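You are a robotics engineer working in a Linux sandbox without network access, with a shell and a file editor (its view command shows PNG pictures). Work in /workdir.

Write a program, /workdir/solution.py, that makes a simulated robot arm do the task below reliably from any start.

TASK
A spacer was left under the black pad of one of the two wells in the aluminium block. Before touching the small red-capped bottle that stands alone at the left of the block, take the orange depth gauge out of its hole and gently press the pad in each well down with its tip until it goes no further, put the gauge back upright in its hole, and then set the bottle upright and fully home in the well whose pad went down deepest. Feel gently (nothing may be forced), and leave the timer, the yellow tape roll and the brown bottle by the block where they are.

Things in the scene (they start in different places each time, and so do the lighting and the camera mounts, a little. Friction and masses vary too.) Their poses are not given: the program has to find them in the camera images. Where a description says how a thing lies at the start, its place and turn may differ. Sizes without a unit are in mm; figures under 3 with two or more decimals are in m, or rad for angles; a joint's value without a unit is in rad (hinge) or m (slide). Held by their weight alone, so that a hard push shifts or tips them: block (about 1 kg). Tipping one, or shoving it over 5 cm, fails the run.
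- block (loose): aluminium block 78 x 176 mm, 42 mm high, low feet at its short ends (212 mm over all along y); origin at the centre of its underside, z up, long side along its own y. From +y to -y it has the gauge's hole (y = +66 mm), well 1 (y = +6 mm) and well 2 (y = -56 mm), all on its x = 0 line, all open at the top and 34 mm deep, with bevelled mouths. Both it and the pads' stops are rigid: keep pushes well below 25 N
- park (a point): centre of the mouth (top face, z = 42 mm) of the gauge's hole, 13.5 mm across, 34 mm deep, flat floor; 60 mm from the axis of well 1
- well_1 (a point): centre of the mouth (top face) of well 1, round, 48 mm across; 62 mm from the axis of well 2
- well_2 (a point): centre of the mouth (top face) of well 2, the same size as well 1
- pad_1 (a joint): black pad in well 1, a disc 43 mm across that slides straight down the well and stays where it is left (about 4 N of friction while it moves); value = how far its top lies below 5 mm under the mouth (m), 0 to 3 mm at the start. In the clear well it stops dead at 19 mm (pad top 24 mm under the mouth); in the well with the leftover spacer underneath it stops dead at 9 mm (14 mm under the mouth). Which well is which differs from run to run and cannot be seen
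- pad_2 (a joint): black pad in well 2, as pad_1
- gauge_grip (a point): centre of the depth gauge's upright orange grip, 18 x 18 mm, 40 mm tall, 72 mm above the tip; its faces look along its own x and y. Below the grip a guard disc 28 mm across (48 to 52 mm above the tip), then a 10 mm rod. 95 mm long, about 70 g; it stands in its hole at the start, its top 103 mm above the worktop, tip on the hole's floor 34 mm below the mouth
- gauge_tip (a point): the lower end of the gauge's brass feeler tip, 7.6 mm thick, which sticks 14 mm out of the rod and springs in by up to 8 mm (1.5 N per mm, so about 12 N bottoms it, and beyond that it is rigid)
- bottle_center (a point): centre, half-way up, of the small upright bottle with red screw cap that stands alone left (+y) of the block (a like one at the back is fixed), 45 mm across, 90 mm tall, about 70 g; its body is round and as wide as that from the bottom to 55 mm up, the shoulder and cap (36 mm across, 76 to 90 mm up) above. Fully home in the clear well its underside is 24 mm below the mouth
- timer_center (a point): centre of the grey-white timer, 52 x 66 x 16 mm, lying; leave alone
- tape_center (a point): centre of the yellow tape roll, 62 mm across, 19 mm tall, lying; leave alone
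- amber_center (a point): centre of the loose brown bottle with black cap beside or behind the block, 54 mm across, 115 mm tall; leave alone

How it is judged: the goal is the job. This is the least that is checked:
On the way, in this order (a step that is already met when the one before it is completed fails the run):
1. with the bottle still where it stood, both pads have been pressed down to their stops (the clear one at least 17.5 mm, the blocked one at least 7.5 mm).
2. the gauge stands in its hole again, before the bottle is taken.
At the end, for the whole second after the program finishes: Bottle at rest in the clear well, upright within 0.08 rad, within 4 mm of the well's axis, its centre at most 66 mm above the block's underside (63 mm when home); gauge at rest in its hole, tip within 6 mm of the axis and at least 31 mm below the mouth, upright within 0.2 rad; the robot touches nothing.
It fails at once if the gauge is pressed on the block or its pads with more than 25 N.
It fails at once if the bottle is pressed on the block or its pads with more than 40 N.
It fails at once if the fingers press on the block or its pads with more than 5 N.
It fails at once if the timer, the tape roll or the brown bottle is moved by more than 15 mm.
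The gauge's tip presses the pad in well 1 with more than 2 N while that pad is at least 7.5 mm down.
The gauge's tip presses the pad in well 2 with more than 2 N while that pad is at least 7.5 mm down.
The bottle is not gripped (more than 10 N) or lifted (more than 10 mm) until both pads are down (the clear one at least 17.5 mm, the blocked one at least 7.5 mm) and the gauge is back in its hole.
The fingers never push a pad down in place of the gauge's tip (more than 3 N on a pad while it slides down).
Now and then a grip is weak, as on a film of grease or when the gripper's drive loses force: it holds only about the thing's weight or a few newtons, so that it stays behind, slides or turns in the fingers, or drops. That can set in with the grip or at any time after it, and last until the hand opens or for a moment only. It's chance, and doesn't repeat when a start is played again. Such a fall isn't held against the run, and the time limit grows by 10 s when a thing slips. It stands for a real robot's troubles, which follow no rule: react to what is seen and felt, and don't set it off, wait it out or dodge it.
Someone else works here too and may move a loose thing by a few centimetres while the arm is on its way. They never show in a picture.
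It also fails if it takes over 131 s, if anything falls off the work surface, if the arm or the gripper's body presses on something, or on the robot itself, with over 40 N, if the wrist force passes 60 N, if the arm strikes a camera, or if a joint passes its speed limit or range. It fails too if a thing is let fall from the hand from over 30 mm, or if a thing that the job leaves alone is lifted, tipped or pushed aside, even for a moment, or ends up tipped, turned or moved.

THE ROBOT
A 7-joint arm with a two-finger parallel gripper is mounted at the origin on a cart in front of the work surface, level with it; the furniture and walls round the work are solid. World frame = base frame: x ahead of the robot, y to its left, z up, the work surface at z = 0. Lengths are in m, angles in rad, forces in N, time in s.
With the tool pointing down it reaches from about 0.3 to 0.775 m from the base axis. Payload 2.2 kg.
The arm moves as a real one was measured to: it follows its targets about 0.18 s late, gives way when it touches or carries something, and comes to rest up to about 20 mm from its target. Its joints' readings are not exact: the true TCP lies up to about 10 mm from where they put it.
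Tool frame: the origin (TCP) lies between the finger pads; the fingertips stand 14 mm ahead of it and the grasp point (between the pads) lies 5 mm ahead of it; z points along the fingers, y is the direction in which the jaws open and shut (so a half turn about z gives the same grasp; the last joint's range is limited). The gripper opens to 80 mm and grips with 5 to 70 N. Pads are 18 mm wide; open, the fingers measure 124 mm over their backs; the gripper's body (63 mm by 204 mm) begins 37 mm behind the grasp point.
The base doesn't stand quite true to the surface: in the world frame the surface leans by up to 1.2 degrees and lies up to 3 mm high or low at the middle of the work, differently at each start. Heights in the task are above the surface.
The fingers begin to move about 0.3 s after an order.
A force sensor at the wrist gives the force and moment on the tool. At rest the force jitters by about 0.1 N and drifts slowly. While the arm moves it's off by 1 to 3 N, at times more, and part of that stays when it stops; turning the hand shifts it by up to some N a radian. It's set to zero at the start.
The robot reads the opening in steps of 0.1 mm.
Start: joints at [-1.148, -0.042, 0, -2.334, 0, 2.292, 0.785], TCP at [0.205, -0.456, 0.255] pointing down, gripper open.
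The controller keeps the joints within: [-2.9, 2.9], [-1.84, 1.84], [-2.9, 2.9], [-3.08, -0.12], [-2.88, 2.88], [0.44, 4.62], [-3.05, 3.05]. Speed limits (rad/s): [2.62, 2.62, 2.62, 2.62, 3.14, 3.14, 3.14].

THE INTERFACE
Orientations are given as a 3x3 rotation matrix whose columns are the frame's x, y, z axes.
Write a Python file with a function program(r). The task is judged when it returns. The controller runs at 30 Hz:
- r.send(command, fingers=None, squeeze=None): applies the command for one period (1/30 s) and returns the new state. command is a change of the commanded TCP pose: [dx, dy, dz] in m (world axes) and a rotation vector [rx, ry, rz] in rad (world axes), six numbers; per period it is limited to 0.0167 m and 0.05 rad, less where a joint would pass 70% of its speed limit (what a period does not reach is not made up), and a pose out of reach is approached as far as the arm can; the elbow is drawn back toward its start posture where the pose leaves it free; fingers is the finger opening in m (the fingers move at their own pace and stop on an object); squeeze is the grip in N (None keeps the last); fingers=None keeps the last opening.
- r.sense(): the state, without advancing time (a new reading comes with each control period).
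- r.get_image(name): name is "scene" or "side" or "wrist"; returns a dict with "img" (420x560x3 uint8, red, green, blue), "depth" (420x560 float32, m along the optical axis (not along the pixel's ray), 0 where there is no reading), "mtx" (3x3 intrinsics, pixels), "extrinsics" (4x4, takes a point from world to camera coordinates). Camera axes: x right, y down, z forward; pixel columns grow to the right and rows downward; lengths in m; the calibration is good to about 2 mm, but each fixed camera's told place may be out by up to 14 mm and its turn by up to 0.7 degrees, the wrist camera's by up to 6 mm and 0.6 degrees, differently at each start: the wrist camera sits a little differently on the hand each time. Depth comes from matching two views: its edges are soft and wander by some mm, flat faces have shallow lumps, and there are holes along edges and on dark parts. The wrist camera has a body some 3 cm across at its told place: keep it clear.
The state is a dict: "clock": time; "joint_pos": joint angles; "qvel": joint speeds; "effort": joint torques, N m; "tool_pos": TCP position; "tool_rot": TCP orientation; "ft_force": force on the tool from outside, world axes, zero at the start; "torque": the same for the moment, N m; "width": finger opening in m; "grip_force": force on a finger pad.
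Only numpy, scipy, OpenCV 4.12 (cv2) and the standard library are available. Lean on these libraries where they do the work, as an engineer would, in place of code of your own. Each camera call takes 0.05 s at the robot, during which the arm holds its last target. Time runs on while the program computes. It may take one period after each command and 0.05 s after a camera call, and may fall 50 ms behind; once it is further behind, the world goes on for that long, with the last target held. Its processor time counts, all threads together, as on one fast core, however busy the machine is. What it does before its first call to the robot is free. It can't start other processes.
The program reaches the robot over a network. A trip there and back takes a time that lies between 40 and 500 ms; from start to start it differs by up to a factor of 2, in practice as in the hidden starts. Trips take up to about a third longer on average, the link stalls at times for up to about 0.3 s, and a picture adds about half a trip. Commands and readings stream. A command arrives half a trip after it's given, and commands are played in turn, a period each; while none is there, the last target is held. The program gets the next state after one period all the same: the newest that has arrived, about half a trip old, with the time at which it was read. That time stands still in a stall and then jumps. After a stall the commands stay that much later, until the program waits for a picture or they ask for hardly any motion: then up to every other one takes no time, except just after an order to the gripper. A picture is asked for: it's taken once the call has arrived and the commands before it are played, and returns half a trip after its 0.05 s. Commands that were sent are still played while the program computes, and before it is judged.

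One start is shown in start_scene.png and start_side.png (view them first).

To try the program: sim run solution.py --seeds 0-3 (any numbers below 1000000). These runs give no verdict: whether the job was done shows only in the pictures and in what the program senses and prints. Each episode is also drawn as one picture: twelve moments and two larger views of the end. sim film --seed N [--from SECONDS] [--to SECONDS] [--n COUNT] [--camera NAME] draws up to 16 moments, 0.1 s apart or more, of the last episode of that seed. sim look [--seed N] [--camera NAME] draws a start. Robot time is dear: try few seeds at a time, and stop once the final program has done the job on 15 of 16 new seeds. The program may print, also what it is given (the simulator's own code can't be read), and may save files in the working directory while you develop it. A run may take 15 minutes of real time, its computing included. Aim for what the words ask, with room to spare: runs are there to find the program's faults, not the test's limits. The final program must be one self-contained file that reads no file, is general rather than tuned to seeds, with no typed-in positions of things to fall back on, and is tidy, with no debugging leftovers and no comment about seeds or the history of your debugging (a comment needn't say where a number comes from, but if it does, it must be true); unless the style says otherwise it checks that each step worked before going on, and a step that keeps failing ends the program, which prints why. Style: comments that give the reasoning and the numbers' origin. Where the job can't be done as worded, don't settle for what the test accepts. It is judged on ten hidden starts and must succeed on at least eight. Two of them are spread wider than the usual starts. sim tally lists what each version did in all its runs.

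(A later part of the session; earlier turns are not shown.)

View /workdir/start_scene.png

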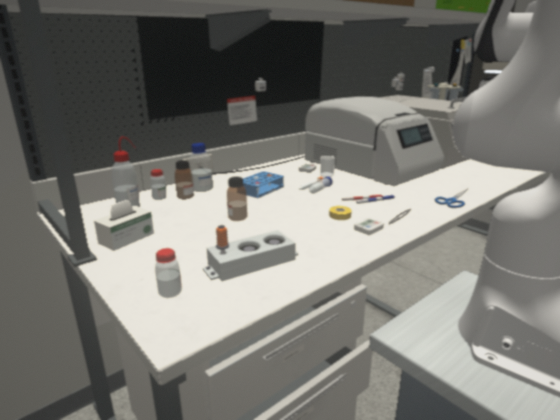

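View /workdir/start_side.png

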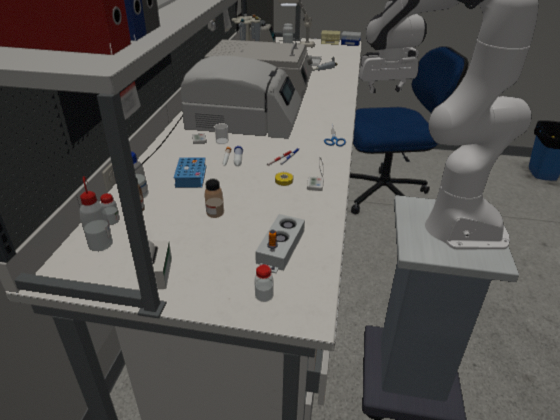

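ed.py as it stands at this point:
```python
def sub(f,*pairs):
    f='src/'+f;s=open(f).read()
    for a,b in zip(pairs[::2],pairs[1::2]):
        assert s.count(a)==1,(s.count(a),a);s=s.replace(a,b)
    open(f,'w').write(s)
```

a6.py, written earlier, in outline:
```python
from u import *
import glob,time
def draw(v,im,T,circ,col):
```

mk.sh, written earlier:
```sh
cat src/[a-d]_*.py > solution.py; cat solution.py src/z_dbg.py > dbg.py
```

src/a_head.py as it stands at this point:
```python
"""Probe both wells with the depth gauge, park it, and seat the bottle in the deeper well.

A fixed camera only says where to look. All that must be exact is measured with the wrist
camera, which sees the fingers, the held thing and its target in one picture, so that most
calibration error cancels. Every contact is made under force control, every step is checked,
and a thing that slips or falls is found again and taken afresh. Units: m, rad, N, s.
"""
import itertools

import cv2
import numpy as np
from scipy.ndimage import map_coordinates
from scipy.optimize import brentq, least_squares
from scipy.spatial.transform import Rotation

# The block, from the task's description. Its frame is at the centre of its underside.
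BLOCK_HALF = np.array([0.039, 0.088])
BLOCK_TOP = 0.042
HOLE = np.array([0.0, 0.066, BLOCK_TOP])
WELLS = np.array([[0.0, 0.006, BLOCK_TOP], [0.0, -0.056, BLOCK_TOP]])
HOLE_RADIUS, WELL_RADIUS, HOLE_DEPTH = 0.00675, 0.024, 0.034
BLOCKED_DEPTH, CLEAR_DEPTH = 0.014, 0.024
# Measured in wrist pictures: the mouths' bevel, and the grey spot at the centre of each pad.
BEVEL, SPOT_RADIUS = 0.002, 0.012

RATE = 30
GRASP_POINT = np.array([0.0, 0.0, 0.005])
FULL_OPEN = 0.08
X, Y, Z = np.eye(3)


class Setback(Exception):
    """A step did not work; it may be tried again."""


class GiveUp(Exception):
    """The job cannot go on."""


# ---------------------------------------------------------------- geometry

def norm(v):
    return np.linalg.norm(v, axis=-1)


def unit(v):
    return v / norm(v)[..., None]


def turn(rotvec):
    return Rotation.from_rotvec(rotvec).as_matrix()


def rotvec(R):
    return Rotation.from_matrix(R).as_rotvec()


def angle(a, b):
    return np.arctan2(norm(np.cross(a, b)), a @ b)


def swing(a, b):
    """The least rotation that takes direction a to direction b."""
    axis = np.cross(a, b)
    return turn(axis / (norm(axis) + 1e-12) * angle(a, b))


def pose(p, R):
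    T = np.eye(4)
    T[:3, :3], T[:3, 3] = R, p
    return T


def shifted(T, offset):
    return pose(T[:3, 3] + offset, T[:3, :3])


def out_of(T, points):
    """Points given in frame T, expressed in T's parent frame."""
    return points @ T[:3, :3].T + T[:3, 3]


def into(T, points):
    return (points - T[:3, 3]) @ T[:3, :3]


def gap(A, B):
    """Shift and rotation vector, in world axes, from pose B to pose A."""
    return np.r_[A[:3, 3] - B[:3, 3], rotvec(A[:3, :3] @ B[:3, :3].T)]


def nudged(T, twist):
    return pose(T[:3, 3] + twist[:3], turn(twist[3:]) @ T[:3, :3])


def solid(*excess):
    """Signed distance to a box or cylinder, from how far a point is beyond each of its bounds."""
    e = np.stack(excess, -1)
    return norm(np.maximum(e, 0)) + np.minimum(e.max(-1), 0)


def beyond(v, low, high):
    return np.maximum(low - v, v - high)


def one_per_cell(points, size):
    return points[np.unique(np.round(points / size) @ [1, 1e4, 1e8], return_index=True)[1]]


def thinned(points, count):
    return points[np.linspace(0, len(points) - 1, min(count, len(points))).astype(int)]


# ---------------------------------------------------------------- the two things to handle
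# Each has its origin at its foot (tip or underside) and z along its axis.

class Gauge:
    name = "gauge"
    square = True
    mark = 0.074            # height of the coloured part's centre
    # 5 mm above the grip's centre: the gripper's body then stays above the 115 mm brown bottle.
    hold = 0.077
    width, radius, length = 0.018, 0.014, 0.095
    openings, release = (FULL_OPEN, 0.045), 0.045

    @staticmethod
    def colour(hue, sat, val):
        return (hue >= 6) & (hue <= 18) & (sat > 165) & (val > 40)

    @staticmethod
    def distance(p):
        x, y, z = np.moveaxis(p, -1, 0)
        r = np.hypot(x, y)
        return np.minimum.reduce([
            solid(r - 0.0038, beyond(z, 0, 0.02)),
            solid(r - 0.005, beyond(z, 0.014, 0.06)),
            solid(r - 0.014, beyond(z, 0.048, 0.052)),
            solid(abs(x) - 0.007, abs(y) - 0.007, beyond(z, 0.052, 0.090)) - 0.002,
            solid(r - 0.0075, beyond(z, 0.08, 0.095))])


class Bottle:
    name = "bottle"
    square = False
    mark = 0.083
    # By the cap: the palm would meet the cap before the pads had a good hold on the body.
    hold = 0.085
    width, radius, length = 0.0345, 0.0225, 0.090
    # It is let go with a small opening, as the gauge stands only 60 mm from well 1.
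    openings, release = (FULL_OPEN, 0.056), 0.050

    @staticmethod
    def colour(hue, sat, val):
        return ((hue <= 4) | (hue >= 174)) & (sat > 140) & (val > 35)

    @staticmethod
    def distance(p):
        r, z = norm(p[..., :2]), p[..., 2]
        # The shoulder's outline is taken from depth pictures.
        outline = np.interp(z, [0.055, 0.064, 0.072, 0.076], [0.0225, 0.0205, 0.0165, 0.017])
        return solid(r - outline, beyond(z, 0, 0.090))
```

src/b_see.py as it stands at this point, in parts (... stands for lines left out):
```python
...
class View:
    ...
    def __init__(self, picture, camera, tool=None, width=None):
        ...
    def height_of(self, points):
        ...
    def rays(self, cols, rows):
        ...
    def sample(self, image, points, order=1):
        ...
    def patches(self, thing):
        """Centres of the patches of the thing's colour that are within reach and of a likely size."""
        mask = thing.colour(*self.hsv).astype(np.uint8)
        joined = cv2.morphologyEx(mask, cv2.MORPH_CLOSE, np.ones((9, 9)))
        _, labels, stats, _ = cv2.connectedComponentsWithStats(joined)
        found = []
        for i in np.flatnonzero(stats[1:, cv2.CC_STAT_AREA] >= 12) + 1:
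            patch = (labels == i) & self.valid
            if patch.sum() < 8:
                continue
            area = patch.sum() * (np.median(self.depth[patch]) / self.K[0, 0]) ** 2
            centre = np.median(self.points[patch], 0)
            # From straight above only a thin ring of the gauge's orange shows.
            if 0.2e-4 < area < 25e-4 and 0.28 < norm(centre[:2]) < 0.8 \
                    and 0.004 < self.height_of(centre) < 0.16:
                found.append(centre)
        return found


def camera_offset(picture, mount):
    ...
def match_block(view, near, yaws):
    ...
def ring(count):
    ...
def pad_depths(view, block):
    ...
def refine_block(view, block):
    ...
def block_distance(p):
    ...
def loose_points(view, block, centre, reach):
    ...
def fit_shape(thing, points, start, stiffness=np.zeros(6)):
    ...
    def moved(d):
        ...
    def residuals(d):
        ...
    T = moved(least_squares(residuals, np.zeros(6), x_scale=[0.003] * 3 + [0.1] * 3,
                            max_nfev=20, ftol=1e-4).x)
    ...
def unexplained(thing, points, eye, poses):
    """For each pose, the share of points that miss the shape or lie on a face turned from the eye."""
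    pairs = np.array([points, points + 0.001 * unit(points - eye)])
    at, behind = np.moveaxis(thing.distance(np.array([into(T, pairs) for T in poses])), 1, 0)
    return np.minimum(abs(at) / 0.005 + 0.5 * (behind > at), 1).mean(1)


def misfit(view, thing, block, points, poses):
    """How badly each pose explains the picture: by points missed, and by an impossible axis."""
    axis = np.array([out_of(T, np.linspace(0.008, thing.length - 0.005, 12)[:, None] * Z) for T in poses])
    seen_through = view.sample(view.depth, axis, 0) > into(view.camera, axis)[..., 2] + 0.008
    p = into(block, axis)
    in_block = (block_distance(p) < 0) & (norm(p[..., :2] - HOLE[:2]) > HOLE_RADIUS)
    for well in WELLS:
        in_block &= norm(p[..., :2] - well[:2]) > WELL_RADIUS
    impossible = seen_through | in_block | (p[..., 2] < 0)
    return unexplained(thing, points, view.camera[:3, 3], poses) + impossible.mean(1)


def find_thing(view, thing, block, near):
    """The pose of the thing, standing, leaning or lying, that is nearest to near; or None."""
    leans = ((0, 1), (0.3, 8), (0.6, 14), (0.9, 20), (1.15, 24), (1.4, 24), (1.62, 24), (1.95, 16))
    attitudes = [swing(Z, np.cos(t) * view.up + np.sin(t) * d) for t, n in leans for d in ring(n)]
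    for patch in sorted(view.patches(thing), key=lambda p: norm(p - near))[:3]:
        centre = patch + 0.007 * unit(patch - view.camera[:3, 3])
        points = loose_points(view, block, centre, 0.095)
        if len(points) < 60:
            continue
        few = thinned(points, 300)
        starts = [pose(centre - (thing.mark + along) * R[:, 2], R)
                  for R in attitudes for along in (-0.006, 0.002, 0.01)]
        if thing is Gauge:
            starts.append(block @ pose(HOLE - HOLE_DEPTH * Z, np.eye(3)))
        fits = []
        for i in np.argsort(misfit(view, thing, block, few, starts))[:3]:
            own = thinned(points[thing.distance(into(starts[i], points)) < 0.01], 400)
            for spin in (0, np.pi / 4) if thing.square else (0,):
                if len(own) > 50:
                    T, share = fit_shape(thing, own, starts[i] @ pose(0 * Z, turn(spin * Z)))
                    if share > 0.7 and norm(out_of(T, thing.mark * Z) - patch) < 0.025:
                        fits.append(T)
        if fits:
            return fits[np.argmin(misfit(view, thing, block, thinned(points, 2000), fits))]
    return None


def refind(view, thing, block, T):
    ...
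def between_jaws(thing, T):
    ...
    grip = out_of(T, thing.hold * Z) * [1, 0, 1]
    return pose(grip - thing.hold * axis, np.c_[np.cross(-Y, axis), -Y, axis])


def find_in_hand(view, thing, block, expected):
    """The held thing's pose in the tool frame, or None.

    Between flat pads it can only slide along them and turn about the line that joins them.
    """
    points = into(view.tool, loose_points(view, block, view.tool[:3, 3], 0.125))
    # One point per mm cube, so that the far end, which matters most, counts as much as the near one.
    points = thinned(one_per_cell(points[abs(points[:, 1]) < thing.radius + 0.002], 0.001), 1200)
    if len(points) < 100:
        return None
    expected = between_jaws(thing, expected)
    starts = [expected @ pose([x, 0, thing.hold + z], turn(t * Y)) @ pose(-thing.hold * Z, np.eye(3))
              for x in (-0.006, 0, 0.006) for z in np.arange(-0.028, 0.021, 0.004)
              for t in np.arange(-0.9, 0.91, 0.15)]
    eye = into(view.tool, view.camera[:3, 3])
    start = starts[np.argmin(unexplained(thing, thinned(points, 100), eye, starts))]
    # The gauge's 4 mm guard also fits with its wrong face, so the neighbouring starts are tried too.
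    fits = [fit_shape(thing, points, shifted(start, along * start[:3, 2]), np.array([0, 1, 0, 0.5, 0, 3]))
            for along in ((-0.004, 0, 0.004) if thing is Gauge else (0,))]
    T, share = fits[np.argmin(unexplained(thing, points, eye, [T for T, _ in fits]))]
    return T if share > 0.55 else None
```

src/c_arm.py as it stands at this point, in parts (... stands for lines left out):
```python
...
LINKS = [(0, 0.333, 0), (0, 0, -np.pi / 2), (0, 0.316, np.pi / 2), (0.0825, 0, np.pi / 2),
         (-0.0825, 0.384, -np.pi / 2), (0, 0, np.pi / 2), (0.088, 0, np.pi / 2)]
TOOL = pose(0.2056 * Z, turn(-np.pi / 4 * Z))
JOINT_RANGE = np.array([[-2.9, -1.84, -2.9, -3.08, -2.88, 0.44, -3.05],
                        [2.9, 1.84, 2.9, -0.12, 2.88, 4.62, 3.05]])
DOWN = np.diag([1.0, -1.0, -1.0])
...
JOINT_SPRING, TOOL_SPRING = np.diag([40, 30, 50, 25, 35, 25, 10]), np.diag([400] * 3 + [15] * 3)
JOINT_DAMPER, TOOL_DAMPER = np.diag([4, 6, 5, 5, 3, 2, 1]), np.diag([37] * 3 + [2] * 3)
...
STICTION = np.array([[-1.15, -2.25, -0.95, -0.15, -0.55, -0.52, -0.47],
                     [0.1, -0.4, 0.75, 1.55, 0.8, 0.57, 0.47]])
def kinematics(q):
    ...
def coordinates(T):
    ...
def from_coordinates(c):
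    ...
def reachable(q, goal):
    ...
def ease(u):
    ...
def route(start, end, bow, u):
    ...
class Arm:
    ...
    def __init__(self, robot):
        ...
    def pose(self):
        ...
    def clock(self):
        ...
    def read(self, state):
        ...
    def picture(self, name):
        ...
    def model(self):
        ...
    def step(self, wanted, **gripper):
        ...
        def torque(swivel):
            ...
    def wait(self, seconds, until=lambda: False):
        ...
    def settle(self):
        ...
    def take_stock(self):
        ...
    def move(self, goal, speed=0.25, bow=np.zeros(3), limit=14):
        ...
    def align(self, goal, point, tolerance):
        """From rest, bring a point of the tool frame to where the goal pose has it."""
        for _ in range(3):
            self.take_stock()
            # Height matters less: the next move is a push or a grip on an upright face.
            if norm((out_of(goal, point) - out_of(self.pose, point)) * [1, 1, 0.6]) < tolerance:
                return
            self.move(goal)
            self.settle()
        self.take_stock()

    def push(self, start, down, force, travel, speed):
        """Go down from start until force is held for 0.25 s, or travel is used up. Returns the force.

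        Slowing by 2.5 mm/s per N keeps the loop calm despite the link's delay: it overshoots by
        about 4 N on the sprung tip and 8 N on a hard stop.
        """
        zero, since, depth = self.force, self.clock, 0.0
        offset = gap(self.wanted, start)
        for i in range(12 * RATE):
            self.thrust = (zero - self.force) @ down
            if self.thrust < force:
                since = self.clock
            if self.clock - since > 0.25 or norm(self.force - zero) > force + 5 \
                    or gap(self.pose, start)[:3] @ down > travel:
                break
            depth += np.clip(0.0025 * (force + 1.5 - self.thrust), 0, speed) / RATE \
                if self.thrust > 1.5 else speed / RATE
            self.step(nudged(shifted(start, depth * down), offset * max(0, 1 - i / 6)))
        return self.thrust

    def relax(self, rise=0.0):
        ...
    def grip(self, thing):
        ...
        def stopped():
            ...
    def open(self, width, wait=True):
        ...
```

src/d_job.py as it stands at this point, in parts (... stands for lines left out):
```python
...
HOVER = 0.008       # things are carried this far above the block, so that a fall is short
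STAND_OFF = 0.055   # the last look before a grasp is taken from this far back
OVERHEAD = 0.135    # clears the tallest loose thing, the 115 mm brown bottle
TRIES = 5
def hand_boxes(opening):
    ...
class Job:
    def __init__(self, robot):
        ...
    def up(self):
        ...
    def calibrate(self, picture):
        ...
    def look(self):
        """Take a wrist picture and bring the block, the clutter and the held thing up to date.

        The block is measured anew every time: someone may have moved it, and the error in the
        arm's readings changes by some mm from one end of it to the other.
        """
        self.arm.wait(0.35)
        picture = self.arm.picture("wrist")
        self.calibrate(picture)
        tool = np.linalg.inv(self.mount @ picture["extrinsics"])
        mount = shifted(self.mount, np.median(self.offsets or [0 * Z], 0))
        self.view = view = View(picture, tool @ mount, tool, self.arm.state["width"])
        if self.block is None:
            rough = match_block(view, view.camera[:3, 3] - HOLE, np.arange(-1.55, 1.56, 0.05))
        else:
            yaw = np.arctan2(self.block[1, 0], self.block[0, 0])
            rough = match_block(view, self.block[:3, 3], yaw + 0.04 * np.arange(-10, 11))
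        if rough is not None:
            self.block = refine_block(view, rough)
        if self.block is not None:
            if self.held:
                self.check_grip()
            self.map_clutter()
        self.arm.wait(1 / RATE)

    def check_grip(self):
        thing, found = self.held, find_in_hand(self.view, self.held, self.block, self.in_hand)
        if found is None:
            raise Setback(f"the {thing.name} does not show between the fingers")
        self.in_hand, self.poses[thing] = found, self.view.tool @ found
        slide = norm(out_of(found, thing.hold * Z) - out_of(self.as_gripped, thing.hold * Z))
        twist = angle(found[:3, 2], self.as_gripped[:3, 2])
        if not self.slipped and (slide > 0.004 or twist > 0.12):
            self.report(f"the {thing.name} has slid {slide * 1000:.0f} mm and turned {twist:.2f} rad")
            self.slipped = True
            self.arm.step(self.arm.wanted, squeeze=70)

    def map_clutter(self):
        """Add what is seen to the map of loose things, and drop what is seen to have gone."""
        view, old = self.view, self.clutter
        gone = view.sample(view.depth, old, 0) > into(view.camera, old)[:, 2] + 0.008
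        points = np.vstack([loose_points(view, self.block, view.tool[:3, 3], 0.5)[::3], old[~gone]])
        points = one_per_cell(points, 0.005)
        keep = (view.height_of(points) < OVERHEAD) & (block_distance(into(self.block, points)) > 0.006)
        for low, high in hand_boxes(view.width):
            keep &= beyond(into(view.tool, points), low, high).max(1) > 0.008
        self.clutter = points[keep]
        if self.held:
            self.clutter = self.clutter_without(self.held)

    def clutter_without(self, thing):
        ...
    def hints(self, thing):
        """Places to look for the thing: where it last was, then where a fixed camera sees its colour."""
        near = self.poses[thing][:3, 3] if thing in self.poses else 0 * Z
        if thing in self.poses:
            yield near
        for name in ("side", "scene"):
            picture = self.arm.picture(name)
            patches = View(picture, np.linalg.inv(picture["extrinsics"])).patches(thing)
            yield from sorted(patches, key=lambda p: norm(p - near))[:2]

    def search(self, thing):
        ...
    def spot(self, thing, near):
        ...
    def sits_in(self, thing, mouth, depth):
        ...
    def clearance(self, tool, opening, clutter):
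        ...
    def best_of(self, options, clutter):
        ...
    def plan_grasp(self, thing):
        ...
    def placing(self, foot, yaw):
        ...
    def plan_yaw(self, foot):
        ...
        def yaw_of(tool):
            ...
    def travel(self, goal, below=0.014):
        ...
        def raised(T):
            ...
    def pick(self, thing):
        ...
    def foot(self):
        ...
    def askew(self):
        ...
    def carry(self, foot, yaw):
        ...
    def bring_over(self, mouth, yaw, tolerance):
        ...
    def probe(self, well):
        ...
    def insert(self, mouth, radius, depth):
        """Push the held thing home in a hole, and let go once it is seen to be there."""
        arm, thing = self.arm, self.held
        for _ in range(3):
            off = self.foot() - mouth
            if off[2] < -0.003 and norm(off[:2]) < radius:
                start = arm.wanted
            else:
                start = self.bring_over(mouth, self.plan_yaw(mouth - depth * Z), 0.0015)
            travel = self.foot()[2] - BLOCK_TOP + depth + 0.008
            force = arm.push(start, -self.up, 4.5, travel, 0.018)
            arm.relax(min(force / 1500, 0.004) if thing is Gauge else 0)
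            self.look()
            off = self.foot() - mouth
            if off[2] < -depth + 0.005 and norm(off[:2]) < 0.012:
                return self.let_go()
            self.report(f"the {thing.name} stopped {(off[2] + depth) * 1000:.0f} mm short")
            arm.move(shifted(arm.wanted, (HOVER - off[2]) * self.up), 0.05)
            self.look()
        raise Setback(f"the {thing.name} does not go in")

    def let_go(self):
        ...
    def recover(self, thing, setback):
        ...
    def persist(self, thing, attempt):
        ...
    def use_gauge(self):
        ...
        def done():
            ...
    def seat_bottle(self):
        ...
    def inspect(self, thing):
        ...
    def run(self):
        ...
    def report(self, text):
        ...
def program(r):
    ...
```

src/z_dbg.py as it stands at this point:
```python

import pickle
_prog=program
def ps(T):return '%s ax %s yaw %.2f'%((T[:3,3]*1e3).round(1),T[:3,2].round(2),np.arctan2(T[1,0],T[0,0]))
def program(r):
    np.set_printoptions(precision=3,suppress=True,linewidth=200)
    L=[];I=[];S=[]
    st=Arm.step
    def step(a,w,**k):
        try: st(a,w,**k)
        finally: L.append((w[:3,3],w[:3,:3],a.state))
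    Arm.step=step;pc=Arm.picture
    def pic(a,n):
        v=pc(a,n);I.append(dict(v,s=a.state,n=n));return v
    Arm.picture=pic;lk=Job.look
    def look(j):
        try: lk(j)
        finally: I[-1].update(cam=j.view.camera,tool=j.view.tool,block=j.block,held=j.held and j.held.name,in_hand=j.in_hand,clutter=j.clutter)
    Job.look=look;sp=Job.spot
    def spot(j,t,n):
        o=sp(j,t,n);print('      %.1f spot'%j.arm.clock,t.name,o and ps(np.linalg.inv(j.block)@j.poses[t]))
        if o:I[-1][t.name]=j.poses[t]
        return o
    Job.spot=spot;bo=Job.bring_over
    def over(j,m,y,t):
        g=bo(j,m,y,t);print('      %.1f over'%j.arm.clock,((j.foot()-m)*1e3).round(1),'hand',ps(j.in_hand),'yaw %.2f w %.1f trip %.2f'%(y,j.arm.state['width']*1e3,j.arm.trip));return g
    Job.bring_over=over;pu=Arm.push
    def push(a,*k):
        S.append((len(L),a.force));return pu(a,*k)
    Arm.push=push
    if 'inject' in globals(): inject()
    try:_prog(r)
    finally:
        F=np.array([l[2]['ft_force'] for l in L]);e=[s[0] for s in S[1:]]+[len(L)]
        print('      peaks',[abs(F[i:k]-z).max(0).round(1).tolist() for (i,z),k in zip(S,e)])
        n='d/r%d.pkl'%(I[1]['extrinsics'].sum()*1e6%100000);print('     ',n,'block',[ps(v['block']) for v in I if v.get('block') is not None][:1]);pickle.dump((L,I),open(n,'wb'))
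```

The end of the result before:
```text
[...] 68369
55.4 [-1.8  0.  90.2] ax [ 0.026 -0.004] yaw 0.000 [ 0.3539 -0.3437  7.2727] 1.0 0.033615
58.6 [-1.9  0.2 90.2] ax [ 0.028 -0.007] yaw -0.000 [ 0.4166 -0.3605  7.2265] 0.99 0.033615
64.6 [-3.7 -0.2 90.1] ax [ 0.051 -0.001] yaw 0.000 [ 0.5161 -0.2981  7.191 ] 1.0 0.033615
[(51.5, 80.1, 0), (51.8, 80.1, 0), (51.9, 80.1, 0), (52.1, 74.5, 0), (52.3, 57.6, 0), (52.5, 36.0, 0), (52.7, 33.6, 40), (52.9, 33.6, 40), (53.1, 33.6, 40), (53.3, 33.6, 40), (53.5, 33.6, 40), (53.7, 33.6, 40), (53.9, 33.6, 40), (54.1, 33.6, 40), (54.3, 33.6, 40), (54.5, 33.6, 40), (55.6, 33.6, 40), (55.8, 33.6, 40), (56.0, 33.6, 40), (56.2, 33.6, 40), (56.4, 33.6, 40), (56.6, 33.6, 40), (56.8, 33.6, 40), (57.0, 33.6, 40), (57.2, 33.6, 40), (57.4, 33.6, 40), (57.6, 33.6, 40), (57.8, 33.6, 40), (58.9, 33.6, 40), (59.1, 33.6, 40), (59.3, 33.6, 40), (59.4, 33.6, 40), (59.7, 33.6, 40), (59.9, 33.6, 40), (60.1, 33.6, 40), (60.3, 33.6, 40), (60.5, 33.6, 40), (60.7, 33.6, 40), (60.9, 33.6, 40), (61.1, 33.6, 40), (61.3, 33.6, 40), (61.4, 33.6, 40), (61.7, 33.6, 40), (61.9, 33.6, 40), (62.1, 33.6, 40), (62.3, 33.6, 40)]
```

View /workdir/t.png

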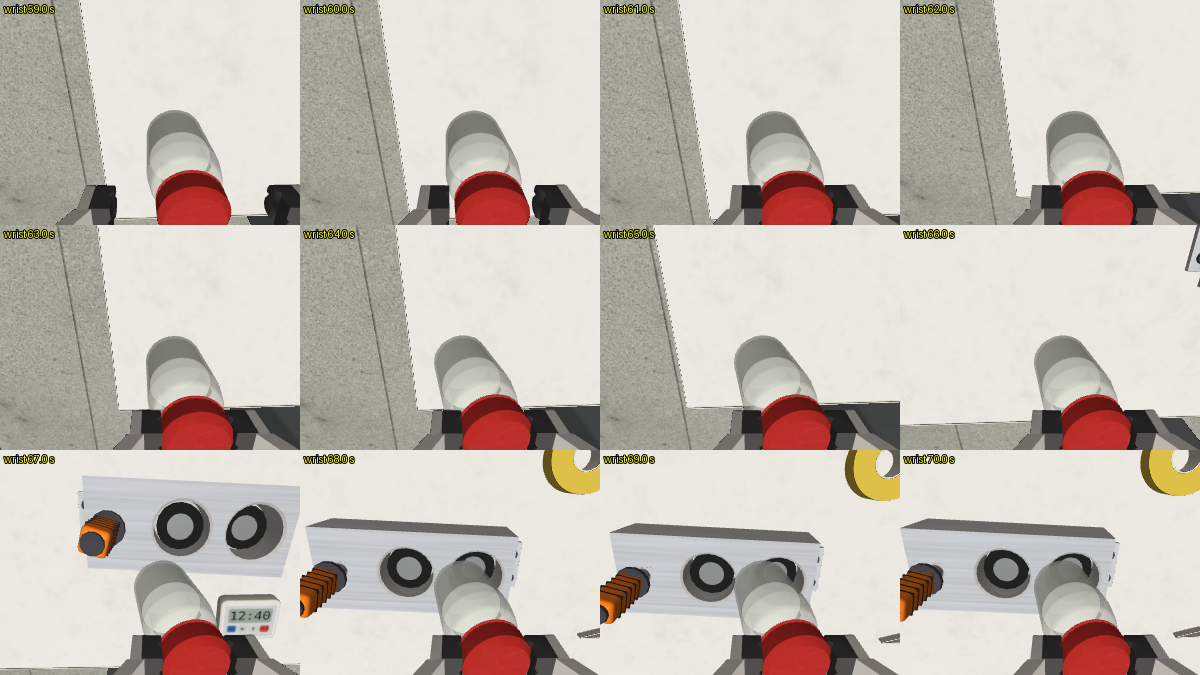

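```bash
cd /workdir; python3 - <<'E'
from ed import sub
sub('a_head.py','''    def colour(hue, sat, val):
        return (hue >= 6) & (hue <= 18) & (sat > 165) & (val > 40)''','''    def colour(hue):
        return (hue >= 5) & (hue <= 19)''','''    def colour(hue, sat, val):
        return ((hue <= 4) | (hue >= 174)) & (sat > 140) & (val > 35)''','''    def colour(hue):
        return (hue <= 5) | (hue >= 170)''',
'''good hold on the body.
    hold = 0.085''','''good hold on the body.
    # The pads bear on the cap's lower rim, 77 mm up, so they are centred close to that.
    hold = 0.080''')
sub('b_see.py','''        mask = thing.colour(*self.hsv).astype(np.uint8)
''','''        hue, saturation, value = self.hsv
        reach = norm(self.points[..., :2])
        mask = thing.colour(hue) & (saturation > 80) & (value > 35) & self.valid \\
            & (beyond(reach, 0.28, 0.8) < 0) & (beyond(self.height, 0.004, 0.16) < 0)
        if not mask.any():
            return []
        # Saturation varies with camera and light; the brown bottle has about half the gauge's.
        mask = (mask & (saturation > 0.65 * np.sort(saturation[mask])[-10:].mean())).astype(np.uint8)
''','''            centre = np.median(self.points[patch], 0)
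''','','''25e-4 and 0.28 < norm(centre[:2]) < 0.8 \\
                    and 0.004 < self.height_of(centre) < 0.16:
                found.append(centre)''','''25e-4:
                found.append(np.median(self.points[patch], 0))''',
"points[abs(points[:, 1]) < thing.radius + 0.002], 0.001)","points[abs(points[:, 1]) < 1.6 * thing.radius], 0.001)",
'''    Between flat pads it can only slide along them and turn about the line that joins them.
''','''    Between flat pads the gauge can only slide along them and turn about the line that joins them.
    The bottle, held by a narrow rim, can also roll sideways.
''',
'''    # The gauge's 4 mm guard''','''    points = points[thing.distance(into(start, points)) < 0.018]
    if len(points) < 100:
        return None
    jaws = np.array([0, 1, 0, 0.5 if thing.square else 0, 0, 3])
    # The gauge's 4 mm guard''',"np.array([0, 1, 0, 0.5, 0, 3]))","jaws)",
"return T if share > 0.55 else None","return T if share > 0.6 else None")
sub('c_arm.py',"travel, speed):","travel, speed, stir=0.0):",'''on a hard stop.
''','''on a hard stop. With stir, the hand circles by that
        much while it bears down, which lets a foot that has caught on a rim find its way in.
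''',"self.clock - since > 0.25 or","self.clock - since > (1 if stir else 0.25) or",
"            self.step(nudged(shifted(start, depth * down), offset","            circling = stir * np.clip(self.thrust / 3, 0, 1) * turn(6 * i / RATE * Z)[:, 0]\n            self.step(nudged(shifted(start, depth * down + circling), offset")
sub('d_job.py',"keep = (view.height_of(points) < OVERHEAD) & (block","keep = (norm(points[:, :2]) > 0.25) & (block",
'''        near = self.poses[thing][:3, 3] if thing in self.poses else 0 * Z
        if thing in self.poses:
            yield near
''','''        known = thing in self.poses
        near = self.poses[thing][:3, 3] if known else 0 * Z
        if known:
            yield near
''','''            patches = View(picture, np.linalg.inv(picture["extrinsics"])).patches(thing)
''','''            view = View(picture, np.linalg.inv(picture["extrinsics"]))
            if self.view is None:
                # The arm is still out of the way: note tall fixtures, such as the shelf's post.
                tall = view.points[view.firm & (beyond(view.height, OVERHEAD, 0.35) < 0)]
                self.clutter = tall[(tall[:, 0] > 0.5) & (norm(tall) < 1)]
            # Until it is handled the thing stands, which tells it from pens of the same colour.
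            patches = [p for p in view.patches(thing) if known or view.height_of(p) > 0.05]
''',"        for _ in range(3):\n            off = self.foot()","        for stir in (0, 0.003, 0.004):\n            off = self.foot()","travel, 0.018)","travel, 0.018, stir)","twist > 0.12","twist > 0.15")
sub('z_dbg.py',"pickle.dump((L,I),open(n,'wb'))","pickle.dump((L,I[:28]),open(n,'wb'));pickle.dump(I[28:60],open(n+'2','wb'))\n        G=[(round(l[2]['clock'],1),round(l[2]['grip_force']/5)*5) for l in L[::3]];print('      grip',[b for a,b in zip(G,G[1:]) if a[1]!=b[1]])")
E
cat >> a6.py <<'E'
def load(n):
    import os
    L,I=pickle.load(open('d/r%s.pkl'%n,'rb'));f='d/r%s.pkl2'%n
    return L,I+(pickle.load(open(f,'rb')) if os.path.exists(f) else [])
def view(p): return View(p,p['cam'],p['tool'],p['s']['width']) if 'cam' in p else View(p,np.linalg.inv(p['extrinsics']))
def sheet(n,t0=0,t1=999):
    L,I=load(n);S=[]
    for p in I:
        if t0<=p['s']['clock']<=t1:
            im=(255*(p['img'][...,::-1]/255.)**.7).astype(np.uint8).copy()
            if p.get('block') is not None:
                v=view(p);draw(v,im,p['block'],KC,(0,255,0))
                for k,C in(('gauge',GC),('bottle',BC)):
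                    if k in p:draw(v,im,p[k],C,(255,255,0))
                    if p['held']==k:draw(v,im,v.tool@p['in_hand'],C,(255,0,255))
            cv2.putText(im,'%.1f'%p['s']['clock'],(5,20),0,.7,(0,255,255),2);S.append(im)
    S=S[:12];S+=[S[0]*0]*(-len(S)%3);cv2.imwrite('w.png',np.vstack([np.hstack(S[k:k+3]) for k in range(0,len(S),3)]))
E
python3 - <<'E'
from a6 import *
for n in (66923,79917,25864,68369,74744,75826,91017):
    L,I=load(n)
    for p in I[1:3]:
        v=view(p);print(n,p['n'],np.round(v.patches(Gauge),2).tolist(),np.round(v.patches(Bottle),2).tolist())
    v=view(I[1]);t=v.points[v.firm&(beyond(v.height,.135,.35)<0)];t=t[(t[:,0]>.5)&(norm(t)<1)&(t[:,1]>.2)];print('   post',len(t),t.min(0) if len(t) else 0)
E
rm d/r*; sh mk.sh; sim run dbg.py --seeds 4-6
```

```text
66923 side [[0.52, 0.13, 0.07]] [[0.45, 0.3, 0.08]]
66923 scene [[0.51, 0.14, 0.09]] [[0.43, 0.31, 0.09]]
   post 1303 [0.7099 0.2371 0.1187]
79917 side [[0.44, 0.08, 0.09], [0.5, 0.39, 0.09]] [[0.51, 0.38, 0.09]]
79917 scene [[0.45, 0.08, 0.09]] [[0.52, 0.38, 0.09]]
   post 1406 [0.7001 0.2306 0.1398]
25864 side [[0.57, 0.24, 0.09]] [[0.58, 0.35, 0.09]]
25864 wrist [[0.68, 0.04, 0.1], [0.59, 0.23, 0.11]] [[0.59, 0.33, 0.1]]
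   post 1398 [0.7035 0.2494 0.1431]
68369 side [[0.4, 0.16, 0.08]] [[0.51, 0.26, 0.08]]
68369 wrist [[0.42, 0.16, 0.1]] [[0.52, 0.26, 0.09]]
   post 1452 [0.7038 0.232  0.1237]
74744 side [[0.61, 0.11, 0.08]] [[0.4, 0.27, 0.09]]
74744 wrist [[0.62, 0.1, 0.1]] []
   post 1327 [0.7038 0.2428 0.1365]
75826 side [[0.5, 0.04, 0.09]] [[0.4, 0.41, 0.1]]
75826 wrist [[0.52, 0.03, 0.1]] [[0.66, -0.03, 0.05], [0.39, -0.14, 0.02]]
   post 1226 [0.7057 0.2538 0.1425]
91017 side [[0.52, 0.14, 0.09]] [[0.55, 0.36, 0.09]]
91017 wrist [[0.54, 0.14, 0.1]] [[0.55, 0.34, 0.09]]
   post 1159 [0.7004 0.2449 0.1452]
seed 4: ran (64.68 s, 2.83 s of it while the program computed)
  peaks (forces smoothed over 0.04 s; joint_speed as a share of its limit): {'wrist_N': 9.87, 'joint_speed': 0.3}
  printed:
          4.5 spot gauge [ 1.7 64.4  7.5] ax [-0.02  0.01  1.  ] yaw -0.04
          4.5 spot bottle [-117.4  211.9   -0.6] ax [ 0.01 -0.02  1.  ] yaw 0.26
          6.8 spot gauge [ 0.1 65.8  7.4] ax [-0.    0.01  1.  ] yaw 0.29
     13.8 s  holding the gauge
          15.7 over [ 3.3 -2.1  7.6] hand [ 1.3 -0.2 82.3] ax [ 0.01  0.   -1.  ] yaw -0.00 yaw 0.02 w 17.7 trip 0.37
     21.6 s  well 1: 8.0 N, pad felt 24.8 mm and seen 23.8 mm down
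          23.5 over [ 3.9 -3.3  7.7] hand [ 1.1 -0.3 82.3] ax [ 0.01  0.   -1.  ] yaw -0.00 yaw 0.02 w 17.7 trip 0.34
     28.5 s  well 2: 8.0 N, pad felt 15.3 mm and seen 13.8 mm down
          32.9 over [ 0.2 -0.9  8. ] hand [ 1.1 -0.2 82.3] ax [ 0.01  0.   -1.  ] yaw -0.00 yaw 0.02 w 17.7 trip 0.33
          40.8 spot gauge [ 2.2 67.5  7.4] ax [-0.01 -0.01  1.  ] yaw 0.25
     40.8 s  the gauge is back in its hole
          43.1 spot bottle [-111.2  222.     1.5] ax [ 0.01 -0.02  1.  ] yaw 0.25
     50.5 s  holding the bottle
          56.0 over [0.9 0.3 7.9] hand [-2.8 -0.8 85.3] ax [ 0.02  0.01 -1.  ] yaw -0.00 yaw 0.52 w 34.7 trip 0.34
          63.1 spot bottle [-0.7  6.1 17.4] ax [ 0.01 -0.    1.  ] yaw 0.26
     63.1 s  done: the bottle is home in well 1
          peaks [[2.9, 1.7, 9.0], [2.6, 1.5, 9.3], [1.5, 1.7, 8.1], [1.9, 1.1, 10.8]]
          d/r66923.pkl block ['[512.3  62.4   6.1] ax [-0.01  0.02  1.  ] yaw -0.26']
          grip [(11.2, 40), (38.8, 0), (47.9, 35), (48.7, 30), (57.5, 35), (61.1, 5), (61.2, 0)]
seed 5: ran (76.93 s, 3.08 s of it while the program computed)
  peaks (forces smoothed over 0.04 s; joint_speed as a share of its limit): {'wrist_N': 11.09, 'joint_speed': 0.34}
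  printed:
          5.1 spot gauge [-3.2 69.4  7.4] ax [ 0.01 -0.05  1.  ] yaw -0.03
          5.1 spot bottle False
          7.8 spot gauge [-0.4 66.2  7.5] ax [ 0.01 -0.    1.  ] yaw 1.49
     16.6 s  holding the gauge
          18.7 over [ 1.8 -5.5  7.5] hand [-0.5  0.7 82. ] ax [-0.01 -0.   -1.  ] yaw 0.00 yaw -0.21 w 18.0 trip 0.52
     24.2 s  well 1: 8.1 N, pad felt 18.4 mm and seen 13.7 mm down
          26.4 over [ 2.1 -3.9  7.7] hand [-0.9  0.7 78.4] ax [-0.  0. -1.] yaw 0.00 yaw -0.21 w 17.8 trip 0.53
     32.9 s  well 2: 7.9 N, pad felt 25.1 mm and seen 23.7 mm down
          36.8 over [-0.4 -0.2  8.2] hand [-0.7  0.7 78.4] ax [-0.  0. -1.] yaw 0.00 yaw -0.21 w 17.8 trip 0.55
          45.8 spot gauge [ 0.9 66.1  7.5] ax [ 0.01 -0.01  1.  ] yaw 1.48
     45.8 s  the gauge is back in its hole
          49.5 spot bottle [-229.7  190.4   -0.6] ax [-0.02 -0.01  1.  ] yaw 0.14
          52.0 spot bottle [-235.2  190.2   -2.8] ax [-0. -0.  1.] yaw 0.13
     59.6 s  holding the bottle
          67.1 over [0.2 1.  8.1] hand [-0.2 -0.9 85.8] ax [-0.01  0.02 -1.  ] yaw -0.00 yaw 0.00 w 33.9 trip 0.55
          75.0 spot bottle [ -0.8 -54.9  17.4] ax [-0.    0.01  1.  ] yaw 0.14
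     75.0 s  done: the bottle is home in well 2
          peaks [[2.5, 1.1, 9.6], [3.3, 2.6, 10.5], [2.5, 1.5, 9.6], [2.8, 0.9, 11.5]]
          d/r74744.pkl block ['[616.5  33.1   3.9] ax [-0.02 -0.    1.  ] yaw -0.15']
          grip [(13.8, 40), (16.6, 10), (20.6, 40), (43.5, 0), (56.7, 35), (63.0, 40), (64.1, 35), (70.1, 40), (72.1, 35), (72.8, 10), (72.9, 0)]
seed 6: ran (88.11 s, 3.39 s of it while the program computed)
  peaks (forces smoothed over 0.04 s; joint_speed as a share of its limit): {'wrist_N': 11.26, 'joint_speed': 0.36}
  printed:
          4.8 spot gauge [ 0.3 65.8  7.4] ax [-0.01 -0.01  1.  ] yaw -0.36
          4.8 spot bottle [-110.9  -98.7  -73.5] ax [0.01 0.01 1.  ] yaw 0.07
          7.4 spot gauge [-0.5 65.5  7.5] ax [0. 0. 1.] yaw -0.28
     16.3 s  holding the gauge
          18.4 over [ 1.5 -2.   8.6] hand [ 0.4 -0.6 82.6] ax [-0.  0. -1.] yaw -0.00 yaw -0.34 w 17.8 trip 0.57
     23.9 s  well 1: 8.4 N, pad felt 14.5 mm and seen 13.7 mm down
          26.1 over [ 1.3 -1.8  9. ] hand [ 0.5 -0.5 82.6] ax [-0.  0. -1.] yaw -0.00 yaw -0.34 w 17.8 trip 0.54
     32.3 s  well 2: 8.2 N, pad felt 24.8 mm and seen 23.7 mm down
          38.2 over [-0.6 -0.2  8. ] hand [ 0.6 -0.5 82.6] ax [-0.  0. -1.] yaw -0.00 yaw -0.34 w 17.8 trip 0.49
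          47.0 spot gauge [ 2.3 65.6  7.5] ax [-0.    0.01  1.  ] yaw -0.29
     47.0 s  the gauge is back in its hole
          51.0 spot bottle False
     51.0 s  the bottle is not where it was
          56.1 spot bottle False
          60.6 spot bottle [-119.3  443.9   12.4] ax [-0.02 -0.04  1.  ] yaw 0.06
          62.9 spot bottle [-124.3  443.4   10.7] ax [ 0.01 -0.05  1.  ] yaw 0.06
     70.0 s  holding the bottle
          78.4 over [-0.4 -0.4  8.5] hand [-3.7 -0.9 84.2] ax [ 0.03  0.02 -1.  ] yaw -0.00 yaw -0.01 w 35.8 trip 0.58
          86.4 spot bottle [  1.  -55.5  17.4] ax [ 0.01 -0.01  1.  ] yaw 0.06
     86.4 s  done: the bottle is home in well 2
          peaks [[2.3, 1.4, 10.5], [3.0, 1.2, 10.3], [2.2, 3.0, 9.7], [2.7, 0.8, 11.7]]
          d/r75826.pkl block ['[510.  -47.4   6.3] ax [-0.    0.01  1.  ] yaw -0.06']
          grip [(13.3, 40), (44.6, 15), (44.7, 0), (67.2, 35), (84.1, 0)]
seed 4 drawn, picture: /workdir/pics/film_17_4.png
seed 5 drawn, picture: /workdir/pics/film_17_5.png
seed 6 drawn, picture: /workdir/pics/film_17_6.png
3 run
```

```bash
cd /workdir; python3 - <<'E'
from ed import sub
sub('a_head.py',"    mark = 0.074            # height of the coloured part's centre\n","    mark = 0.074            # height of the coloured part's centre\n    least_patch = 0.2e-4    # from straight above only a thin ring of the orange shows\n","    mark = 0.083\n","    mark = 0.083\n    least_patch = 1.5e-4    # a third of the cap's side\n")
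sub('b_see.py',"            # From straight above only a thin ring of the gauge's orange shows.\n            if 0.2e-4 <","            if thing.least_patch <",
'''def misfit(view, thing, block, points, poses):
    """How badly each pose explains the picture: by points missed, and by an impossible axis."""''','''def impossible(view, thing, block, poses):
    """For each pose, the share of the axis that is in plain sight, in the block or under the table."""''',
'''    impossible = seen_through | in_block | (p[..., 2] < 0)
    return unexplained(thing, points, view.camera[:3, 3], poses) + impossible.mean(1)
''','''    return (seen_through | in_block | (p[..., 2] < 0)).mean(1)


def misfit(view, thing, block, points, poses):
    return unexplained(thing, points, view.camera[:3, 3], poses) + impossible(view, thing, block, poses)
''',"- patch) < 0.025:","- patch) < 0.025 \\\n                            and impossible(view, thing, block, [T])[0] < 0.35:")
sub('d_job.py','''        else:
            yaw = np.arctan2(self.block[1, 0], self.block[0, 0])
''','''        else:
            # In case it is out of view, stand it on the table as seen here, so that heights agree.
            yaw = np.arctan2(self.block[1, 0], self.block[0, 0])
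            self.block = view.table @ pose(into(view.table, self.block[:3, 3]) * [1, 1, 0], turn(yaw * Z))
''')
E
cat > inj.py <<'E'
import sys
# name, method, nth call, delay steps
n,m,k,d=sys.argv[1:5]
open('t_%s.py'%n,'w').write(open('dbg.py').read()+'''
def inject():
    C,m=%s,'%s';f=getattr(C,m);st=dict(n=0,t=None)
    def g(*a,**k):
        st['n']+=1
        if st['n']==%s: st['t']=-%s
        return f(*a,**k)
    setattr(C,m,g);s=Arm.step
    def step(a,w,**k):
        if st['t'] is not None:
            if st['t']==0:k=dict(fingers=a.state['width']+.003);print('      INJECT',a.clock)
            elif 'fingers' in k and st['t']>0: st['t']=99
            if st['t']==30:k=dict(fingers=0.)
            st['t']+=1
        s(a,w,**k)
    Arm.step=step
'''%(*m.split('.'),k,d))
E
sh mk.sh; python3 inj.py a Arm.relax 1 0; python3 inj.py b Job.carry 3 8; python3 inj.py c Job.carry 4 25; sim run t_a.py --seeds 8-9; sim run t_b.py --seeds 10; sim run t_c.py --seeds 11
```

```text
seed 8: stopped at 131.01 s: out of time (131.01 s, 5.98 s of it while the program computed)
  peaks (forces smoothed over 0.04 s; joint_speed as a share of its limit): {'wrist_N': 11.27, 'joint_speed': 0.54}
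  printed:
          5.2 spot gauge [-3.  65.3  7.2] ax [ 0.01 -0.01  1.  ] yaw -0.41
          5.2 spot bottle False
          7.9 spot gauge [-1.1 66.4  7.2] ax [-0. -0.  1.] yaw 0.04
     16.1 s  holding the gauge
          18.2 over [-0.1 -1.3  9.8] hand [ 0.5 -0.4 83.2] ax [-0.01  0.   -1.  ] yaw -0.00 yaw 0.38 w 17.8 trip 0.59
          INJECT 21.1667
     23.5 s  the gauge has slid 26 mm and turned 0.00 rad
     23.7 s  well 1: 8.5 N, pad felt 15.4 mm and seen 13.7 mm down
     24.3 s  it slipped out of the fingers
          29.1 spot gauge [49.3 91.6 17.5] ax [-0.7   0.71 -0.08] yaw 0.76
          34.7 spot gauge [ 48.1 102.   19.8] ax [-0.68  0.72 -0.12] yaw 0.75
     42.5 s  holding the gauge
          50.5 over [0.7 0.6 7.8] hand [-62.1   0.6  47.9] ax [ 0.87  0.   -0.49] yaw -0.00 yaw 2.66 w 17.8 trip 0.59
     54.3 s  the gauge stopped 34 mm short
          58.0 over [1.4 0.3 7.7] hand [-62.2   0.6  47.7] ax [ 0.87  0.   -0.48] yaw -0.00 yaw 2.66 w 17.8 trip 0.59
     62.6 s  the gauge stopped 34 mm short
          67.3 over [0.4 0.3 8.5] hand [-62.1   0.6  48. ] ax [ 0.87  0.   -0.49] yaw -0.00 yaw 2.66 w 17.8 trip 0.56
     72.0 s  the gauge stopped 33 mm short
     74.0 s  the gauge does not go in
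          79.0 over [ 0.4 -0.5  9.9] hand [-62.1   0.6  47.8] ax [ 0.87  0.   -0.49] yaw -0.00 yaw 2.65 w 17.8 trip 0.56
     82.9 s  the gauge stopped 34 mm short
          87.5 over [-0.2  0.3  8.5] hand [-62.2   0.6  47.8] ax [ 0.87  0.   -0.49] yaw -0.00 yaw 2.65 w 17.8 trip 0.57
     92.1 s  the gauge stopped 33 mm short
          96.9 over [-0.5 -0.2  8.5] hand [-62.2   0.6  47.9] ax [ 0.87  0.   -0.49] yaw -0.00 yaw 2.65 w 17.8 trip 0.57
    101.5 s  the gauge stopped 33 mm short
    103.3 s  the gauge does not go in
          110.5 over [-0.6 -1.   9.6] hand [-62.1   0.7  47.9] ax [ 0.87  0.   -0.49] yaw -0.00 yaw 2.65 w 17.8 trip 0.58
    114.6 s  the gauge stopped 34 mm short
          119.5 over [-0.5 -1.1  8.2] hand [-62.1   0.7  47.9] ax [ 0.87  0.   -0.49] yaw -0.00 yaw 2.64 w 17.8 trip 0.61
    124.0 s  the gauge stopped 33 mm short
          peaks [[3.6, 3.5, 11.6], [1.1, 0.8, 8.9], [1.5, 1.4, 9.3], [1.4, 1.8, 9.5], [0.5, 1.7, 8.6], [1.1, 1.5, 10.0], [1.4, 1.8, 10.0], [0.5, 1.8, 9.3], [1.7, 1.8, 9.9]]
          d/r79917.pkl block ['[482.3  12.6   5.8] ax [-0.01  0.02  1.  ] yaw 0.32']
          grip [(13.1, 40), (22.2, 0), (23.7, 50), (24.2, 80), (24.4, 75), (24.5, 80), (25.6, 0), (39.6, 40)]
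seed 9: stopped at 131.01 s: out of time (131.01 s, 6.07 s of it while the program computed)
  peaks (forces smoothed over 0.04 s; joint_speed as a share of its limit): {'wrist_N': 11.34, 'joint_speed': 0.51}
  printed:
          4.9 spot gauge [ 1.6 68.   7.4] ax [-0.03 -0.04  1.  ] yaw -0.10
          4.9 spot bottle [-26.3 371.4  -0.7] ax [-0.  0.  1.] yaw -0.23
          7.5 spot gauge [-0.1 66.   7.6] ax [-0. -0.  1.] yaw -0.11
     14.9 s  holding the gauge
          17.0 over [-0.4 -2.4  8.7] hand [ 0.8 -0.4 82.4] ax [-0.  0. -1.] yaw 0.00 yaw 0.12 w 17.8 trip 0.48
          INJECT 19.8
     22.1 s  the gauge does not show between the fingers
     22.1 s  it slipped out of the fingers
          26.8 spot gauge [ 70.3 -56.5  19.3] ax [ 0.27  0.96 -0.12] yaw -1.97
          31.2 spot gauge [ 65.7 -53.   19.7] ax [ 0.28  0.95 -0.12] yaw -0.28
     41.7 s  holding the gauge
          52.0 over [ 2.9 -0.4 11.3] hand [-58.6   0.4  55. ] ax [ 0.86  0.   -0.51] yaw -0.00 yaw 1.51 w 17.6 trip 0.49
     55.8 s  the gauge stopped 35 mm short
          62.5 over [3.1 0.3 8. ] hand [-58.8   0.5  54.7] ax [ 0.86  0.   -0.51] yaw -0.00 yaw 1.50 w 17.6 trip 0.51
     67.0 s  the gauge stopped 21 mm short
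          73.7 over [2.7 0.7 8.8] hand [-58.6   0.4  55. ] ax [ 0.86  0.   -0.51] yaw -0.00 yaw 1.51 w 17.6 trip 0.48
     78.5 s  the gauge stopped 22 mm short
     80.5 s  the gauge does not go in
          87.3 over [ 1.3  1.  10.2] hand [-58.6   0.5  54.9] ax [ 0.86  0.   -0.51] yaw -0.00 yaw 1.51 w 17.6 trip 0.48
     91.5 s  the gauge stopped 21 mm short
          98.2 over [2.9 0.6 8.6] hand [-58.6   0.6  54.9] ax [ 0.86  0.   -0.51] yaw -0.00 yaw 1.51 w 17.6 trip 0.48
          107.6 spot gauge [ 0.2 66.8  7.7] ax [0.   0.01 1.  ] yaw -0.16
          111.3 spot gauge [ 1.1 67.4  7.6] ax [0. 0. 1.] yaw -0.20
    118.9 s  holding the gauge
          120.9 over [ 0.1 -3.   8.8] hand [ 0.5  0.4 82.3] ax [ 0. -0. -1.] yaw -0.00 yaw 1.56 w 17.8 trip 0.50
    125.9 s  well 1: 9.0 N, pad felt 15.0 mm and seen 13.8 mm down
          128.1 over [ 1.1 -2.1  8.3] hand [ 0.6  0.5 82.3] ax [ 0. -0. -1.] yaw -0.00 yaw 1.56 w 17.8 trip 0.49
          peaks [[2.3, 2.0, 9.7], [1.2, 0.8, 8.1], [3.3, 1.5, 9.6], [3.1, 1.6, 11.8], [3.1, 1.0, 11.7], [3.8, 1.7, 10.0], [2.4, 1.8, 10.9], [1.5, 0.7, 4.2]]
          d/r25506.pkl block ['[546.8  22.2   3.2] ax [-0.02  0.03  1.  ] yaw 0.22']
          grip [(12.1, 40), (20.7, 0), (38.8, 40), (105.3, 0), (116.1, 40)]
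seed 8 drawn, picture: /workdir/pics/film_19_8.png
seed 9 drawn, picture: /workdir/pics/film_19_9.png
2 run
seed 10: ran (100.45 s, 5.3 s of it while the program computed)
  peaks (forces smoothed over 0.04 s; joint_speed as a share of its limit): {'wrist_N': 8.74, 'joint_speed': 0.49}
  printed:
          4.8 spot gauge [-1.9 66.4  7. ] ax [ 0.02 -0.03  1.  ] yaw -0.16
          4.8 spot bottle [-116.4   98.7   -0.9] ax [-0.01 -0.    1.  ] yaw 0.21
          7.5 spot gauge [ 0.2 65.7  7.1] ax [-0. -0.  1.] yaw -0.21
     16.1 s  holding the gauge
          18.0 over [ 3.2 -3.3  7.1] hand [-1.6  0.  80.9] ax [ 0.02  0.   -1.  ] yaw 0.00 yaw -0.42 w 18.0 trip 0.45
     24.6 s  the gauge has slid 11 mm and turned 0.02 rad
     24.9 s  well 1: 8.0 N, pad felt 35.8 mm and seen 23.6 mm down
          29.6 over [0.8 0.3 7.4] hand [-1.5 -0.2 70.3] ax [ 0.02  0.   -1.  ] yaw 0.00 yaw -0.42 w 17.6 trip 0.40
          37.9 spot gauge [ 2.  66.5  7.1] ax [-0.01 -0.01  1.  ] yaw 1.36
          39.7 spot gauge [ 2.3 66.2  7.2] ax [-0.01 -0.01  1.  ] yaw 1.38
     45.7 s  it slipped out of the fingers
          50.2 spot gauge [-0.7 62.1  7.1] ax [0.03 0.05 1.  ] yaw 0.10
          52.7 spot gauge [ 1.9 67.1  7.1] ax [-0.01 -0.    1.  ] yaw 1.37
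     60.9 s  holding the gauge
          INJECT 61.1333
     63.2 s  the gauge does not show between the fingers
     63.5 s  it slipped out of the fingers
          67.9 spot gauge [-17.3   2.3  46.4] ax [ 0.27 -0.96  0.07] yaw 0.26
          72.5 spot gauge [-16.8   1.3  47. ] ax [ 0.25 -0.97  0.06] yaw 0.24
     83.5 s  holding the gauge
          90.4 over [0.1 1.2 7.1] hand [22.8 -2.2 81.8] ax [-0.42  0.   -0.91] yaw 0.00 yaw 1.08 w 18.6 trip 0.42
          98.6 spot gauge [-0.3 66.4  7.1] ax [ 0.03 -0.01  1.  ] yaw 1.08
     98.6 s  stopped: the work with the gauge failed 5 times: it is not finished
          peaks [[2.8, 1.2, 9.2], [2.9, 1.8, 7.7], [1.0, 1.0, 7.6]]
          d/r55691.pkl block ['[620.   74.5   7.1] ax [-0.01 -0.    1.  ] yaw -0.21']
          grip [(13.3, 40), (13.4, 10), (20.1, 40), (25.3, 70), (35.8, 0), (44.2, 40), (44.3, 5), (44.4, 0), (58.2, 40), (61.9, 0), (81.4, 40), (96.5, 0)]
seed 10 drawn, picture: /workdir/pics/film_20_10.png
1 run
seed 11: ran (92.07 s, 3.77 s of it while the program computed)
  peaks (forces smoothed over 0.04 s; joint_speed as a share of its limit): {'wrist_N': 8.93, 'joint_speed': 0.73}
  printed:
          4.7 spot gauge [-0.3 67.9  7.4] ax [-0.01 -0.04  1.  ] yaw 0.06
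          4.7 spot bottle [-38.6 190.   -0.6] ax [-0.01 -0.02  1.  ] yaw 0.30
          7.2 spot gauge [-0.4 65.2  7.5] ax [-0.  0.  1.] yaw 1.68
     15.1 s  holding the gauge
          17.0 over [ 3.1 -2.4  8.2] hand [-0.2  0.4 82. ] ax [ 0.01  0.   -1.  ] yaw -0.00 yaw -0.19 w 17.8 trip 0.36
     22.1 s  well 1: 8.2 N, pad felt 14.9 mm and seen 13.7 mm down
          24.0 over [ 4.  -2.7  8.2] hand [-0.2  0.3 82. ] ax [ 0.01  0.   -1.  ] yaw -0.00 yaw -0.19 w 17.8 trip 0.37
     30.1 s  well 2: 8.2 N, pad felt 24.7 mm and seen 23.7 mm down
          33.5 over [-1.4 -0.   8.2] hand [-0.3  0.3 82.1] ax [ 0.01  0.   -1.  ] yaw -0.00 yaw -0.19 w 17.8 trip 0.36
          41.7 spot gauge [ 1.1 66.6  7.4] ax [ 0.   -0.01  1.  ] yaw 1.68
     41.7 s  the gauge is back in its hole
          43.8 spot bottle [-35.9 193.9  -0.6] ax [ 0.   -0.02  1.  ] yaw 0.29
     51.2 s  holding the bottle
          INJECT 51.9833
     53.9 s  it slipped out of the fingers
          58.3 spot bottle [-192.6  162.3   22.3] ax [-0.02 -1.   -0.01] yaw -0.02
          62.3 spot bottle [-190.8  173.    22.2] ax [-0.07 -1.   -0.  ] yaw -0.07
     62.3 s  there is no room for the hand
          67.6 spot bottle [-192.1  162.3   22.1] ax [-0.03 -1.   -0.  ] yaw -0.04
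          71.6 spot bottle [-193.8  161.9   21.9] ax [-0.07 -1.    0.  ] yaw -0.07
     71.6 s  there is no room for the hand
          77.1 spot bottle [-192.5  161.7   22. ] ax [-0.03 -1.   -0.  ] yaw -0.03
          81.0 spot bottle [-193.3  162.    22.1] ax [-0.07 -1.    0.  ] yaw -0.07
     81.0 s  there is no room for the hand
          86.5 spot bottle [-191.5  162.4   22.1] ax [-0.04 -1.   -0.  ] yaw -0.04
          90.3 spot bottle [-192.9  163.2   22.1] ax [-0.07 -1.   -0.  ] yaw -0.07
     90.3 s  stopped: the work with the bottle failed 5 times: there is no room for the hand
          peaks [[3.3, 1.3, 9.5], [3.0, 1.3, 9.4], [2.1, 2.2, 8.6]]
          d/r42216.pkl block ['[511.5 108.7   0. ] ax [-0.03  0.03  1.  ] yaw -0.30']
          grip [(12.5, 25), (12.6, 40), (39.5, 0), (48.6, 35), (52.8, 0)]
seed 11 drawn, picture: /workdir/pics/film_21_11.png
1 run
```

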